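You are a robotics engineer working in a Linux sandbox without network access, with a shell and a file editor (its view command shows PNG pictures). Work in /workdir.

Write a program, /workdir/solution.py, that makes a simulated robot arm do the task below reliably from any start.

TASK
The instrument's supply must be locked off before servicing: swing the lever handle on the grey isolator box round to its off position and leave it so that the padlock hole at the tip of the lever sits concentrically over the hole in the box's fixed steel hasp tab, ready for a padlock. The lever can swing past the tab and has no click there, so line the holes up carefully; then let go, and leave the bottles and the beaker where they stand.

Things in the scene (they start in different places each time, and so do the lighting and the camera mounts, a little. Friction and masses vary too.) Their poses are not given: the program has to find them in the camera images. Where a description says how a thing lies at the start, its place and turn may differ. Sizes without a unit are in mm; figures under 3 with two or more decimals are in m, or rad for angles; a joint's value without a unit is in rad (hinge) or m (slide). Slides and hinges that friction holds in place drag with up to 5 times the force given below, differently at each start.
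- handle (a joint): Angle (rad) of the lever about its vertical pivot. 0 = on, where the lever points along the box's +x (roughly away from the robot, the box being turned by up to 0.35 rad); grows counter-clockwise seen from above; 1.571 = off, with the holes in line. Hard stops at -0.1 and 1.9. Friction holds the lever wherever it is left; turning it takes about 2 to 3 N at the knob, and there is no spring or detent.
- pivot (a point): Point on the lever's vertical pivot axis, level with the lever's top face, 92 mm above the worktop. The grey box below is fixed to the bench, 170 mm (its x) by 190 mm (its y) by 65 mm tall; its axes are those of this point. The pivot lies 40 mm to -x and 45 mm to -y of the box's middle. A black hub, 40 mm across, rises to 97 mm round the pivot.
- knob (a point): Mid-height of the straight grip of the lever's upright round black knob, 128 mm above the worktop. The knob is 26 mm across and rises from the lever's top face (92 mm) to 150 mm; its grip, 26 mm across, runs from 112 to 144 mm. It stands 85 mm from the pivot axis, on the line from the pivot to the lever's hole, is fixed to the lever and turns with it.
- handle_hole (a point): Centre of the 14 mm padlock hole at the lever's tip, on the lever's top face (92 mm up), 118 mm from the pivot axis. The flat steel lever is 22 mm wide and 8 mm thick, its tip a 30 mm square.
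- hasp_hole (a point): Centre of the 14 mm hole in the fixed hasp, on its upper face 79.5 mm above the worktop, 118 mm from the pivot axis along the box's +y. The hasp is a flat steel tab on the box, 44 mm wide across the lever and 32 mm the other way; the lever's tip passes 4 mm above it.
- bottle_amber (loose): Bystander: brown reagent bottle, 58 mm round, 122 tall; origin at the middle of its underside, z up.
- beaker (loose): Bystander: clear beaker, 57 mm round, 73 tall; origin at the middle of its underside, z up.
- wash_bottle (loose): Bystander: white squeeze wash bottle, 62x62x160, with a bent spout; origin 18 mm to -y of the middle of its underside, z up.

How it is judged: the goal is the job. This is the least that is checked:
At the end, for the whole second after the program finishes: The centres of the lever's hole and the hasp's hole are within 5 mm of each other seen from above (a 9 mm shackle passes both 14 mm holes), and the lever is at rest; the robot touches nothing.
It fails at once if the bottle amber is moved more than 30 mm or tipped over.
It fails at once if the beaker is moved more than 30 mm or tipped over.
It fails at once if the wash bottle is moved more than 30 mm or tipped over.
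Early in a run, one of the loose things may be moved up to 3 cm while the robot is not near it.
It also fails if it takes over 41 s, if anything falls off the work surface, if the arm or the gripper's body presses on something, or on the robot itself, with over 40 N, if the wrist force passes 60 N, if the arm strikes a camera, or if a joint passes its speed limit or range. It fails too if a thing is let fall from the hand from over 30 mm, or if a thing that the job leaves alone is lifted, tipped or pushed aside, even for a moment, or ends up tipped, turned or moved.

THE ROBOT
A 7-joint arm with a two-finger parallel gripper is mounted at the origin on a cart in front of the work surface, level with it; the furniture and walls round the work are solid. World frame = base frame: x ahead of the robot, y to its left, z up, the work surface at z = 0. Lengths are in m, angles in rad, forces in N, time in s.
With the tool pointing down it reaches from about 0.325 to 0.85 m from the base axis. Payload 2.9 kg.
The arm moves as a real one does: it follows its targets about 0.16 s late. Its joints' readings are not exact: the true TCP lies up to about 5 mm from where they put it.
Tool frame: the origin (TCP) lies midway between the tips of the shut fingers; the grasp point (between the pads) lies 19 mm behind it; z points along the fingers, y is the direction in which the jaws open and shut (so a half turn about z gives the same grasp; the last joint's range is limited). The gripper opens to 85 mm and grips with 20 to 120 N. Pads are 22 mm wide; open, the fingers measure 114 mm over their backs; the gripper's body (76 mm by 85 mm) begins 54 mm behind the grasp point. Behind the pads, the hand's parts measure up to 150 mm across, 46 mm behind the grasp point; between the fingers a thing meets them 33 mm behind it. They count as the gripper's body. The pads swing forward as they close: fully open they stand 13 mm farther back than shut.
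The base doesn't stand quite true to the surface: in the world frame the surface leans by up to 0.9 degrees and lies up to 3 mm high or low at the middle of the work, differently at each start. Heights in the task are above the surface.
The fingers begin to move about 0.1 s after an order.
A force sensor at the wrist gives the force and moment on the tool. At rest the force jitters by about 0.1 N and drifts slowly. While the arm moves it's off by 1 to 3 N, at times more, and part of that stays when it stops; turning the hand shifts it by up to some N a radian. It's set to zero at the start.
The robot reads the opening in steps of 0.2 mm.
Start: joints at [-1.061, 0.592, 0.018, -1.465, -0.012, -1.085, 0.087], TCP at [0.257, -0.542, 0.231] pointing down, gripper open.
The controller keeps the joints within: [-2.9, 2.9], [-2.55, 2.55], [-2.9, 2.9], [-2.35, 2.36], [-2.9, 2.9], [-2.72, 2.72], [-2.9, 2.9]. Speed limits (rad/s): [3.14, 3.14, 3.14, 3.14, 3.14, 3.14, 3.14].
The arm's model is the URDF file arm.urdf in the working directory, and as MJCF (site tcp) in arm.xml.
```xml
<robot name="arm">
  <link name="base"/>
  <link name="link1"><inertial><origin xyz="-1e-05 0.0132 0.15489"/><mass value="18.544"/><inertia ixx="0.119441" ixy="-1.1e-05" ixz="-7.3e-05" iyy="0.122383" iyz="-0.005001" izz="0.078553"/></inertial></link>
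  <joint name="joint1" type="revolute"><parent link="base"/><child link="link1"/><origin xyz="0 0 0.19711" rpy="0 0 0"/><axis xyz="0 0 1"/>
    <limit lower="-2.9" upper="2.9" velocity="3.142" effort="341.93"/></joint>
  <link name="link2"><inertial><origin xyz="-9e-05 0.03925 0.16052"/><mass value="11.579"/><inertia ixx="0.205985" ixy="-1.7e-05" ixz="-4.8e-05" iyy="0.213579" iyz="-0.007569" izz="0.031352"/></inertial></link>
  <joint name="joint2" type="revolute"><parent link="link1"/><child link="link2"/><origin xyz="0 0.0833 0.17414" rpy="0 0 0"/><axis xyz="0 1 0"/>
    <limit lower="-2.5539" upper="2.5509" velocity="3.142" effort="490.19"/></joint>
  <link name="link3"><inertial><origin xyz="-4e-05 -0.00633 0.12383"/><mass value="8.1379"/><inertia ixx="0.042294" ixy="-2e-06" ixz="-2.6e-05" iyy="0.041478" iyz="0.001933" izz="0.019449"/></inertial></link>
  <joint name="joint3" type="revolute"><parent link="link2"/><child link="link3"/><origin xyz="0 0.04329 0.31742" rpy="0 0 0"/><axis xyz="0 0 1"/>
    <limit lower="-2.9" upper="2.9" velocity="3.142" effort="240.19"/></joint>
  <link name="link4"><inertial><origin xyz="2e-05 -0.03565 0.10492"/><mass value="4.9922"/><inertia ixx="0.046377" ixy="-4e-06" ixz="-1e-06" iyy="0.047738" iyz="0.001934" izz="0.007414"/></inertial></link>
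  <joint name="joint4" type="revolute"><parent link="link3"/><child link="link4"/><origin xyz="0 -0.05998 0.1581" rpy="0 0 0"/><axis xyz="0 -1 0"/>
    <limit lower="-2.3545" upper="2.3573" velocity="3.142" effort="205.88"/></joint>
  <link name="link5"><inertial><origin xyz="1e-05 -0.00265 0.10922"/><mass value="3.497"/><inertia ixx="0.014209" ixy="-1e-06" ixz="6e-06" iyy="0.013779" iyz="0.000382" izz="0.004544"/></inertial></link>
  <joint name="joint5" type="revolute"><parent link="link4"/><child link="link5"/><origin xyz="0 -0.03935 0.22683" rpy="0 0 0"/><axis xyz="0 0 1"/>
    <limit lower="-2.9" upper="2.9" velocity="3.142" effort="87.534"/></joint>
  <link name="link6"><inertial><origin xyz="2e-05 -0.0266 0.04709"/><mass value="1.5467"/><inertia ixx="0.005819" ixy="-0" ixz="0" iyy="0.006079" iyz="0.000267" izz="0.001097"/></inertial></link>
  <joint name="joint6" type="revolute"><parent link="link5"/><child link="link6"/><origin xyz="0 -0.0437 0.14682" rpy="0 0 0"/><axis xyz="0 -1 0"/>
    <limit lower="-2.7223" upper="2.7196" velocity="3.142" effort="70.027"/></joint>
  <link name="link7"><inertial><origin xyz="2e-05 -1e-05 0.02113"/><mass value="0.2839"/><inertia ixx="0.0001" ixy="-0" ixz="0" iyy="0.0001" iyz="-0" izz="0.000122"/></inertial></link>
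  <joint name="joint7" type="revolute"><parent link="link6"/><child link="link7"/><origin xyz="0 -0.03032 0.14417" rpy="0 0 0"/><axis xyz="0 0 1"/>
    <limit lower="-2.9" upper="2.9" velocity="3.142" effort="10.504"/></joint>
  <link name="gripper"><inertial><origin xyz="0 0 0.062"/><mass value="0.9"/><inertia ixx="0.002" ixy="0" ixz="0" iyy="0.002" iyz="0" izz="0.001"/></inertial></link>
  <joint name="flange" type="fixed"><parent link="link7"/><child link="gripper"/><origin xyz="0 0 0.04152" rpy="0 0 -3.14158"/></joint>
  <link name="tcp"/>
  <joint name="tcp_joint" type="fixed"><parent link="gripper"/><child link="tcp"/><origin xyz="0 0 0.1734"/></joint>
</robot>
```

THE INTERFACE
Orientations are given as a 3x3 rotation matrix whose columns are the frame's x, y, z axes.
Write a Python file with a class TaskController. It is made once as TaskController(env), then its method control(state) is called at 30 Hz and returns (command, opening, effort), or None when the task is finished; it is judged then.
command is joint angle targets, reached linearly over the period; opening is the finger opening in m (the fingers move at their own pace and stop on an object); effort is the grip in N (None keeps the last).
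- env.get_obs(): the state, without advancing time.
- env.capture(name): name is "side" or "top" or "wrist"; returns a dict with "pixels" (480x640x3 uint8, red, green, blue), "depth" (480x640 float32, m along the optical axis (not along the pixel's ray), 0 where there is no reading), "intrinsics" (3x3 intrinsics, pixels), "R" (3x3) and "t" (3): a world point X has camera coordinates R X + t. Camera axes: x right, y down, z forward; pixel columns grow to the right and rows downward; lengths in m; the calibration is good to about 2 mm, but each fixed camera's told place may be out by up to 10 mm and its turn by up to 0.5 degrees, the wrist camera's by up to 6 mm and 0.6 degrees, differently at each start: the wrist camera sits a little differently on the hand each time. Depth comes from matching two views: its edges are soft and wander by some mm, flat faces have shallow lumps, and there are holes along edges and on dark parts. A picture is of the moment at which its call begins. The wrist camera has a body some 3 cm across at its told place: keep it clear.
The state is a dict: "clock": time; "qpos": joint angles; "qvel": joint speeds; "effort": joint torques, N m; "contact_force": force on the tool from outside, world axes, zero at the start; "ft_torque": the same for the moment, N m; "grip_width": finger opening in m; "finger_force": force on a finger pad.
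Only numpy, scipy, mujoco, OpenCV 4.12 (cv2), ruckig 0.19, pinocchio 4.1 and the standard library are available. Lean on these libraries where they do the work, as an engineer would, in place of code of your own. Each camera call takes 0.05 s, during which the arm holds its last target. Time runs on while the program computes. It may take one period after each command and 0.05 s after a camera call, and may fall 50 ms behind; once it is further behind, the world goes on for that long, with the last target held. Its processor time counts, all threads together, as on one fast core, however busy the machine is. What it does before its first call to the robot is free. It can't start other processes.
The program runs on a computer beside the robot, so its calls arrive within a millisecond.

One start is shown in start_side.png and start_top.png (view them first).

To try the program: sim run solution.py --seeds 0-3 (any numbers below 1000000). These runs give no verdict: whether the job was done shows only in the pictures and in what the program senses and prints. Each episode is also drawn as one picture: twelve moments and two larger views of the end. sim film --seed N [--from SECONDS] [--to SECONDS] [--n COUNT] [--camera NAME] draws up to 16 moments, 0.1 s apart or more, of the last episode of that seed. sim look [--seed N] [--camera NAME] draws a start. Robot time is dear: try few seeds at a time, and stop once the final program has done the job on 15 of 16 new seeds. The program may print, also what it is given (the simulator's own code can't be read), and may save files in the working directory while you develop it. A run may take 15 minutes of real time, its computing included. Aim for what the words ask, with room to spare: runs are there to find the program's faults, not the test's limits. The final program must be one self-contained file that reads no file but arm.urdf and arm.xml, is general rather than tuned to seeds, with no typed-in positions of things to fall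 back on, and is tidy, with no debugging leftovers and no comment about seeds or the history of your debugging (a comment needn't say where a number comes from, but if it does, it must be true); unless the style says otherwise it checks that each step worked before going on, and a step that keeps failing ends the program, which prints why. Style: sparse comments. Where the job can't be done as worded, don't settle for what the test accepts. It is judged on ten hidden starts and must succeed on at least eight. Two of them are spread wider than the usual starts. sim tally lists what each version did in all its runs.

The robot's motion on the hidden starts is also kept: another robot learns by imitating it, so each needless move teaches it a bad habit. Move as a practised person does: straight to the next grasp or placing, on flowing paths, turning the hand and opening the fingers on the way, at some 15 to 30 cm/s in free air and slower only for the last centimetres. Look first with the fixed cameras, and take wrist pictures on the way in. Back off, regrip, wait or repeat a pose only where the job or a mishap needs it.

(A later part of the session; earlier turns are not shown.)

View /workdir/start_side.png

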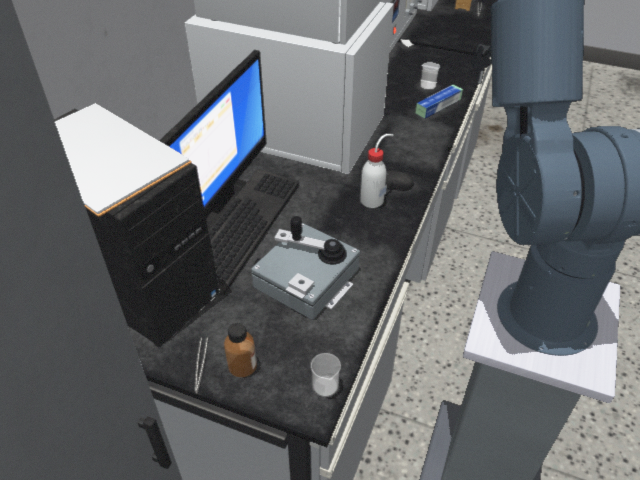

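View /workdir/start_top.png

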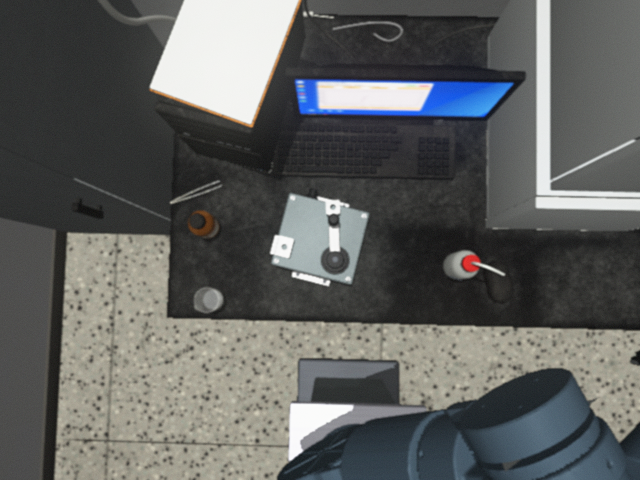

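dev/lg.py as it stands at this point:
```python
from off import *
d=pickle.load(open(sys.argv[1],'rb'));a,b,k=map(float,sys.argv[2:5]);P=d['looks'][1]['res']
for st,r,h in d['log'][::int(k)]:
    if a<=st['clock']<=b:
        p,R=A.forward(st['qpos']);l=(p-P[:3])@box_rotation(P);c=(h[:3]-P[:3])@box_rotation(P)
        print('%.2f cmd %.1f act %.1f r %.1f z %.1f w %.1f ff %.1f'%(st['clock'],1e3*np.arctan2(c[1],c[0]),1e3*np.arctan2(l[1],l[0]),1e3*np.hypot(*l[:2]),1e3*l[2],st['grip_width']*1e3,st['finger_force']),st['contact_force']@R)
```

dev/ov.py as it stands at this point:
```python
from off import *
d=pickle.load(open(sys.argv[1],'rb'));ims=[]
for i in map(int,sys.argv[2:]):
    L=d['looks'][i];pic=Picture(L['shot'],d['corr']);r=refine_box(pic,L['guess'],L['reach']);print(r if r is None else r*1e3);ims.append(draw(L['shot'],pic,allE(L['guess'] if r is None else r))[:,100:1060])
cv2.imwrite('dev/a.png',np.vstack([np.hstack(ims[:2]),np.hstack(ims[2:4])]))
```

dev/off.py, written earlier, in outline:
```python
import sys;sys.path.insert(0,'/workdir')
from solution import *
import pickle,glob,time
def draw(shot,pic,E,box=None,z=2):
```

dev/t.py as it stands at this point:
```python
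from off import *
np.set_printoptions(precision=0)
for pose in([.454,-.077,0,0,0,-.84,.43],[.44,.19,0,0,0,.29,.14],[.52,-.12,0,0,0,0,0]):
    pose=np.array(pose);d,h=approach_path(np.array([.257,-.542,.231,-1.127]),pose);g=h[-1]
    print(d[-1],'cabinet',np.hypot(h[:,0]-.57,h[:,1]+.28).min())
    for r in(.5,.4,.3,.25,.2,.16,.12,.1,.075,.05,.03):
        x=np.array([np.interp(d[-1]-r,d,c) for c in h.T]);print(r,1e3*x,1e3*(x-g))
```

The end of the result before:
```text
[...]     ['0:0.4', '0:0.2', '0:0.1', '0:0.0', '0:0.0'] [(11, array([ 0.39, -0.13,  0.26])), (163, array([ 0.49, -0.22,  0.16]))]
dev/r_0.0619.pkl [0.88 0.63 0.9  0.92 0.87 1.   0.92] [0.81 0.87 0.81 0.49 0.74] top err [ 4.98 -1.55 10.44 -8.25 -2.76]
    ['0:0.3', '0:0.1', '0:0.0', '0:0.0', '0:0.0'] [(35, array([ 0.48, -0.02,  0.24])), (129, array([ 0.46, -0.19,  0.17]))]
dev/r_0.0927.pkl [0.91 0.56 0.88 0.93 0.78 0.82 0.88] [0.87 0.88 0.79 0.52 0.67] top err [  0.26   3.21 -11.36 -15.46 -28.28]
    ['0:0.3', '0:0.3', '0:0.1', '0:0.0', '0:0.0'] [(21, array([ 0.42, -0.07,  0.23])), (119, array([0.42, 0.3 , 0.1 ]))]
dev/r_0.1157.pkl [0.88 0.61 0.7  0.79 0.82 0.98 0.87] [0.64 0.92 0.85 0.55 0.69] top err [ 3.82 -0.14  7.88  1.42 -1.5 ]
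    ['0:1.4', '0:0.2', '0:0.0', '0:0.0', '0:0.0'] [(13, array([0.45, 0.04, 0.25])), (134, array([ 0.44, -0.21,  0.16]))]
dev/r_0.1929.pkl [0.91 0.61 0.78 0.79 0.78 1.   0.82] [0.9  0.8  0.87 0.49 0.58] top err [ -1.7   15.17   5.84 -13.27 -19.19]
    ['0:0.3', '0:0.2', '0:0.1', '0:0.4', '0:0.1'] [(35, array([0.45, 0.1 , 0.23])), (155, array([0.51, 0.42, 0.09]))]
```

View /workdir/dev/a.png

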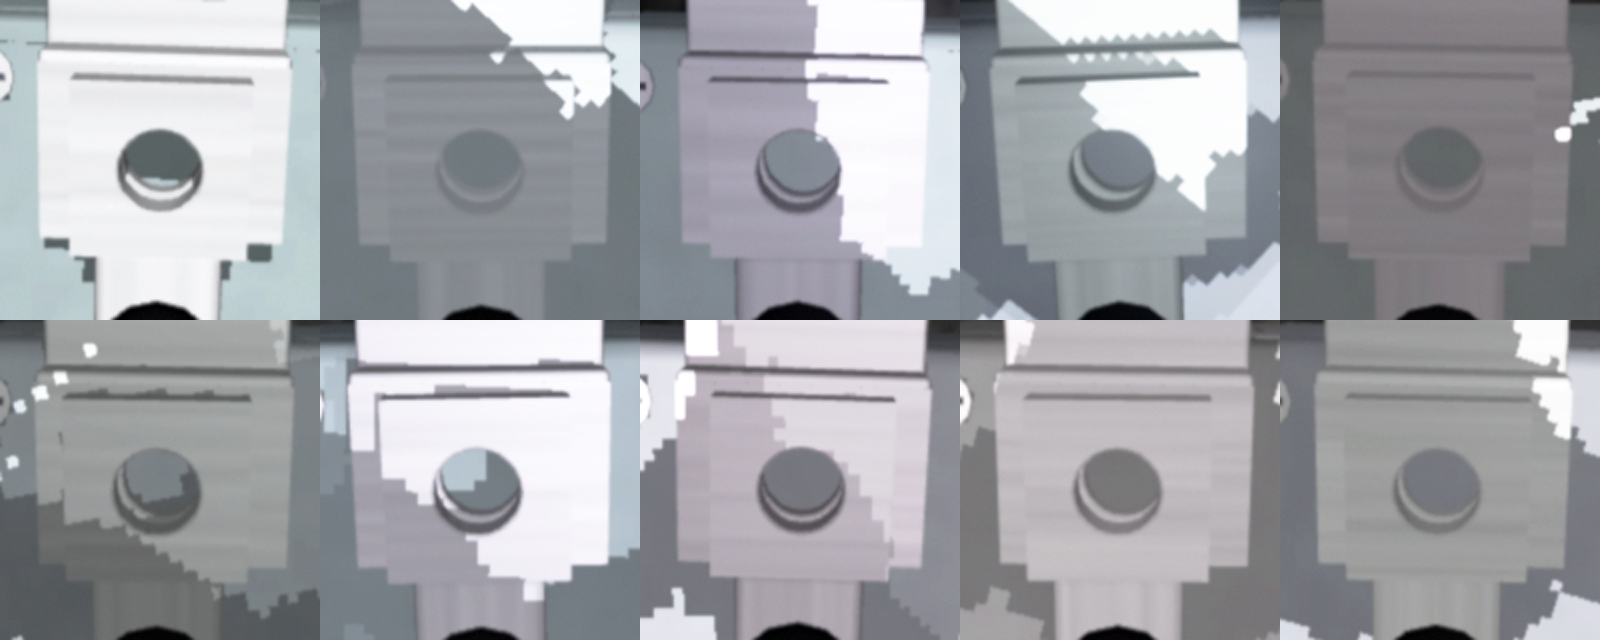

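```bash
cd /workdir; python dev/lg.py dev/r_0.0447.pkl 5.5 6.6 1;echo; python dev/lg.py dev/r_0.0447.pkl 8.4 9.5 1; echo; python dev/lg.py dev/r_0.1157.pkl 5.8 6.6 1; python dev/ov.py dev/r_0.0447.pkl 3 4 5 6
cat > dev/t.py <<'E'
from off import *
for f in sorted(glob.glob('dev/h_*.pkl')):
    d=pickle.load(open(f,'rb'))
    for s,_ in d['w'][1:3]:
        p=Picture(s);px=grid(np.arange(0.,300),np.arange(0.,640))[:,::-1];z=cv2.medianBlur(p.depth,3)[:300].ravel();X=p.unproject(px,z)[z>0];X=X[(X[:,0]<.54)&(X[:,1]<-.14)]
        if len(X)>100:print(X[np.argsort(X[:,2])[[-50,-10]]]*1e3)
E
python dev/t.py
```

View /workdir/dev/a.png

```text
5.52 cmd 1596.4 act 1487.2 r 88.1 z 113.6 w 27.0 ff 1.7 [-0.19  1.53 -2.21]
5.55 cmd 1603.2 act 1503.7 r 88.2 z 113.5 w 27.0 ff 1.8 [ 0.13  2.37 -3.78]
5.58 cmd 1607.9 act 1518.9 r 88.2 z 113.3 w 27.0 ff 1.9 [ 0.75  2.05 -4.13]
5.62 cmd 1611.1 act 1532.4 r 88.3 z 113.0 w 27.0 ff 1.8 [ 0.58  2.04 -3.71]
5.65 cmd 1613.5 act 1544.0 r 88.4 z 112.6 w 27.0 ff 1.9 [ 1.44  1.66 -3.92]
5.68 cmd 1615.6 act 1553.7 r 88.4 z 112.3 w 27.0 ff 1.9 [ 1.11  1.73 -3.86]
5.72 cmd 1617.5 act 1561.3 r 88.4 z 111.9 w 27.0 ff 1.9 [ 1.25  2.   -3.59]
5.75 cmd 1619.2 act 1567.8 r 88.4 z 111.7 w 27.0 ff 2.0 [ 2.68  2.33 -4.13]
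5.78 cmd 1620.1 act 1575.0 r 88.3 z 111.5 w 27.0 ff 2.1 [ 3.82  2.89 -3.79]
5.82 cmd 1619.9 act 1582.9 r 88.1 z 111.3 w 27.0 ff 2.2 [ 4.62  2.89 -3.14]
5.85 cmd 1619.9 act 1591.3 r 87.9 z 111.1 w 27.0 ff 2.2 [ 5.42  3.01 -2.41]
5.93 cmd 1619.9 act 1607.5 r 87.4 z 110.7 w 27.0 ff 2.1 [ 5.46  2.27 -1.89]
5.97 cmd 1619.9 act 1609.4 r 87.3 z 110.7 w 27.0 ff 2.1 [ 5.56  2.6  -1.64]
6.00 cmd 1619.9 act 1610.1 r 87.3 z 110.7 w 27.0 ff 2.1 [ 5.63  2.56 -1.84]
6.03 cmd 1619.9 act 1619.4 r 87.1 z 110.6 w 30.5 ff 0.0 [ 1.67 -1.09 -0.18]
6.07 cmd 1619.9 act 1628.8 r 86.9 z 110.4 w 35.3 ff 0.0 [ 1.61 -2.31  0.21]
6.10 cmd 1619.9 act 1629.0 r 86.7 z 110.4 w 40.3 ff 0.0 [ 1.9  -1.6   0.15]
6.13 cmd 1619.9 act 1627.3 r 86.7 z 110.6 w 45.3 ff 0.0 [ 2.22 -1.35  0.52]
6.17 cmd 1619.9 act 1625.8 r 86.4 z 111.2 w 50.2 ff 0.0 [ 1.97 -1.53  0.47]
6.20 cmd 1619.9 act 1621.4 r 85.9 z 112.2 w 55.2 ff 0.0 [ 2.03 -1.71  0.86]
6.23 cmd 1620.0 act 1614.1 r 85.5 z 113.5 w 59.2 ff 0.0 [ 1.54 -1.76 -0.03]
6.27 cmd 1620.0 act 1605.2 r 85.1 z 115.0 w 60.0 ff 0.0 [ 1.79 -1.48  0.33]
6.30 cmd 1620.1 act 1595.3 r 84.8 z 116.7 w 60.0 ff 0.0 [ 1.91 -1.72  0.34]
6.33 cmd 1620.1 act 1584.4 r 84.3 z 118.7 w 60.0 ff 0.0 [ 1.73 -1.18  0.72]
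6.37 cmd 1620.2 act 1584.1 r 84.3 z 121.0 w 60.0 ff 0.0 [ 1.15 -0.21  0.68]
6.40 cmd 1620.3 act 1601.9 r 84.9 z 123.8 w 60.0 ff 0.0 [ 2.25 -1.77  1.33]
6.43 cmd 1620.4 act 1620.1 r 85.5 z 127.3 w 60.0 ff 0.0 [ 2.52 -2.5   1.32]
6.47 cmd 1620.4 act 1623.9 r 85.5 z 131.9 w 60.0 ff 0.0 [ 2.08 -2.07  1.06]
6.50 cmd 1620.5 act 1618.8 r 85.2 z 137.1 w 60.0 ff 0.0 [ 1.68 -0.42  0.18]
6.53 cmd 1620.6 act 1612.3 r 84.9 z 142.7 w 60.0 ff 0.0 [ 2.32 -0.48  0.87]
6.57 cmd 1620.6 act 1607.1 r 84.7 z 148.6 w 60.0 ff 0.0 [ 2.57 -0.73  0.34]
6.60 cmd 1620.6 act 1605.0 r 84.4 z 154.6 w 60.0 ff 0.0 [ 2.03 -1.51  0.47]

8.42 cmd 1574.5 act 1618.3 r 87.4 z 111.6 w 27.0 ff 0.0 [ 2.05 -1.66  0.04]
8.45 cmd 1569.5 act 1618.4 r 87.5 z 111.6 w 27.0 ff 0.0 [ 1.78 -1.69  0.15]
8.48 cmd 1565.8 act 1617.8 r 87.6 z 111.5 w 27.0 ff 0.0 [ 1.56 -1.98 -0.11]
8.52 cmd 1563.0 act 1615.6 r 87.9 z 111.5 w 27.0 ff 0.0 [ 2.03 -1.92 -0.48]
8.55 cmd 1560.3 act 1613.8 r 88.2 z 111.4 w 27.0 ff 0.0 [ 1.69 -1.87 -0.39]
8.58 cmd 1556.7 act 1614.3 r 88.5 z 111.1 w 27.0 ff 0.0 [ 2.19 -1.91  0.06]
8.62 cmd 1552.7 act 1614.2 r 88.6 z 111.0 w 27.0 ff 0.0 [ 2.45 -2.44  0.38]
8.65 cmd 1549.4 act 1609.1 r 88.5 z 111.1 w 27.0 ff 1.9 [ 2.57 -5.87  2.65]
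8.68 cmd 1546.6 act 1606.5 r 88.4 z 111.1 w 27.0 ff 1.9 [ 2.46 -6.42  2.92]
8.72 cmd 1545.2 act 1599.2 r 88.4 z 111.1 w 27.0 ff 2.2 [ 5.16 -6.3   3.34]
8.75 cmd 1545.5 act 1589.4 r 88.4 z 111.2 w 27.0 ff 2.3 [ 5.64 -6.54  3.06]
8.78 cmd 1545.5 act 1579.2 r 88.3 z 111.3 w 27.0 ff 2.2 [ 5.78 -6.15  2.23]
8.87 cmd 1545.5 act 1561.9 r 87.8 z 111.6 w 27.0 ff 2.2 [ 5.58 -6.    1.3 ]
8.90 cmd 1545.5 act 1559.5 r 87.8 z 111.5 w 27.0 ff 2.1 [ 5.46 -5.81  0.59]
8.93 cmd 1545.5 act 1558.2 r 87.8 z 111.6 w 27.0 ff 2.1 [ 5.77 -5.87  0.97]
8.97 cmd 1545.5 act 1546.8 r 87.2 z 111.8 w 30.5 ff 0.0 [ 1.77 -2.15  0.41]
9.00 cmd 1545.6 act 1535.4 r 86.7 z 112.2 w 35.3 ff 0.0 [ 1.32 -0.69 -0.42]
9.03 cmd 1545.6 act 1534.0 r 86.8 z 112.3 w 40.3 ff 0.0 [ 2.03 -1.92  0.04]
9.07 cmd 1545.7 act 1530.3 r 86.8 z 112.3 w 45.3 ff 0.0 [ 2.06 -2.05  0.01]
9.10 cmd 1545.8 act 1526.1 r 86.6 z 112.4 w 50.2 ff 0.0 [ 2.04 -1.56  0.13]
9.13 cmd 1546.0 act 1524.8 r 86.5 z 112.5 w 55.2 ff 0.0 [ 1.82 -2.34 -0.02]
9.17 cmd 1546.1 act 1520.9 r 86.3 z 112.7 w 59.2 ff 0.0 [ 1.86 -1.64 -0.15]
9.20 cmd 1546.3 act 1520.5 r 86.4 z 112.9 w 60.0 ff 0.0 [ 1.76 -1.21  0.43]
9.23 cmd 1546.5 act 1527.2 r 86.7 z 113.6 w 60.0 ff 0.0 [ 1.82 -1.63  1.07]
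9.27 cmd 1546.6 act 1534.0 r 86.7 z 115.2 w 60.0 ff 0.0 [ 2.01 -2.45  1.36]
9.30 cmd 1546.9 act 1535.1 r 86.6 z 117.8 w 60.0 ff 0.0 [ 1.76 -2.12  1.25]
9.33 cmd 1547.1 act 1532.7 r 86.6 z 121.4 w 60.0 ff 0.0 [ 2.2  -2.07  1.49]
9.37 cmd 1547.3 act 1529.1 r 86.5 z 125.7 w 60.0 ff 0.0 [ 2.   -1.32  1.39]
9.40 cmd 1547.5 act 1524.7 r 86.2 z 130.9 w 60.0 ff 0.0 [ 2.17 -1.77  1.09]
9.43 cmd 1547.7 act 1519.2 r 85.9 z 136.7 w 60.0 ff 0.0 [ 1.85 -2.62  0.53]
9.47 cmd 1547.8 act 1513.9 r 85.7 z 142.7 w 60.0 ff 0.0 [ 1.27 -2.17  0.96]
9.50 cmd 1548.0 act 1510.1 r 85.6 z 148.7 w 60.0 ff 0.0 [ 1.98 -2.51  0.44]

5.82 cmd 1580.7 act 1552.9 r 85.1 z 111.5 w 27.0 ff 2.3 [ 1.29  8.85 -4.01]
5.85 cmd 1582.6 act 1555.2 r 85.0 z 111.5 w 27.0 ff 2.4 [ 1.05  8.76 -5.01]
5.88 cmd 1584.1 act 1557.9 r 85.0 z 111.4 w 27.0 ff 2.4 [ 1.65  8.85 -5.01]
5.92 cmd 1584.6 act 1562.0 r 85.1 z 111.2 w 27.0 ff 2.5 [ 2.15  9.03 -5.1 ]
5.95 cmd 1584.3 act 1566.4 r 85.1 z 111.0 w 27.0 ff 2.5 [ 2.82  9.35 -4.99]
5.98 cmd 1584.3 act 1570.6 r 85.1 z 110.9 w 27.0 ff 2.5 [ 3.05  9.4  -4.97]
6.07 cmd 1584.3 act 1579.5 r 85.1 z 111.0 w 27.0 ff 2.6 [4.02 8.92 0.64]
6.10 cmd 1584.3 act 1582.6 r 85.2 z 111.0 w 27.0 ff 2.5 [4.18 8.89 1.36]
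6.13 cmd 1584.3 act 1583.8 r 85.2 z 111.1 w 27.0 ff 2.5 [4.23 9.38 2.35]
6.17 cmd 1584.6 act 1595.9 r 84.8 z 110.9 w 30.5 ff 0.0 [ 2.99  4.61 -0.17]
6.20 cmd 1585.1 act 1604.8 r 84.5 z 110.8 w 35.3 ff 0.0 [2.66 3.11 0.01]
6.23 cmd 1585.8 act 1602.1 r 84.5 z 110.7 w 40.3 ff 0.0 [3.   4.46 0.03]
6.27 cmd 1586.5 act 1601.6 r 84.7 z 110.8 w 45.3 ff 0.0 [3.   4.16 0.08]
6.30 cmd 1587.3 act 1601.9 r 84.8 z 111.2 w 50.2 ff 0.0 [3.05 3.9  0.24]
6.33 cmd 1588.4 act 1596.5 r 84.8 z 112.0 w 55.2 ff 0.0 [3.21 4.54 0.39]
6.37 cmd 1589.5 act 1587.7 r 84.8 z 113.2 w 59.2 ff 0.0 [2.81 4.58 0.4 ]
6.40 cmd 1590.8 act 1579.3 r 85.0 z 114.7 w 60.0 ff 0.0 [2.58 4.19 0.67]
6.43 cmd 1592.3 act 1569.7 r 85.3 z 116.4 w 60.0 ff 0.0 [2.84 3.85 0.18]
6.47 cmd 1593.8 act 1558.1 r 85.5 z 118.4 w 60.0 ff 0.0 [3.37 4.54 0.38]
6.50 cmd 1595.5 act 1557.5 r 85.4 z 120.8 w 60.0 ff 0.0 [2.77 5.53 0.43]
6.53 cmd 1597.1 act 1574.3 r 84.9 z 123.7 w 60.0 ff 0.0 [2.44 3.37 1.26]
6.57 cmd 1598.8 act 1589.5 r 84.5 z 127.4 w 60.0 ff 0.0 [2.49 3.42 1.3 ]
6.60 cmd 1600.5 act 1591.0 r 84.4 z 132.0 w 60.0 ff 0.0 [2.73 3.87 0.62]
[ 495.72   43.51   -3.17  -10.48   21.5   730.96 1577.81]
[ 494.9    44.81   -2.85   -3.58   25.21  732.62 1602.33]
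[ 495.83   43.81   -3.19   -9.89   21.34  730.52 1583.08]
[ 495.1    44.69   -3.08   -2.42   26.08  731.77 1559.13]
[[ 495.35 -225.73  185.98]
 [ 492.87 -221.86  186.67]]
[[ 515.8  -195.91   87.44]
 [ 516.42 -195.66   90.74]]
[[ 428.42 -263.62  190.26]
 [ 426.52 -258.94  190.7 ]]
[[ 433.93 -237.54  127.99]
 [ 432.5  -241.87  129.56]]
[[ 351.44 -148.43    2.49]
 [ 349.69 -150.95    3.02]]
```

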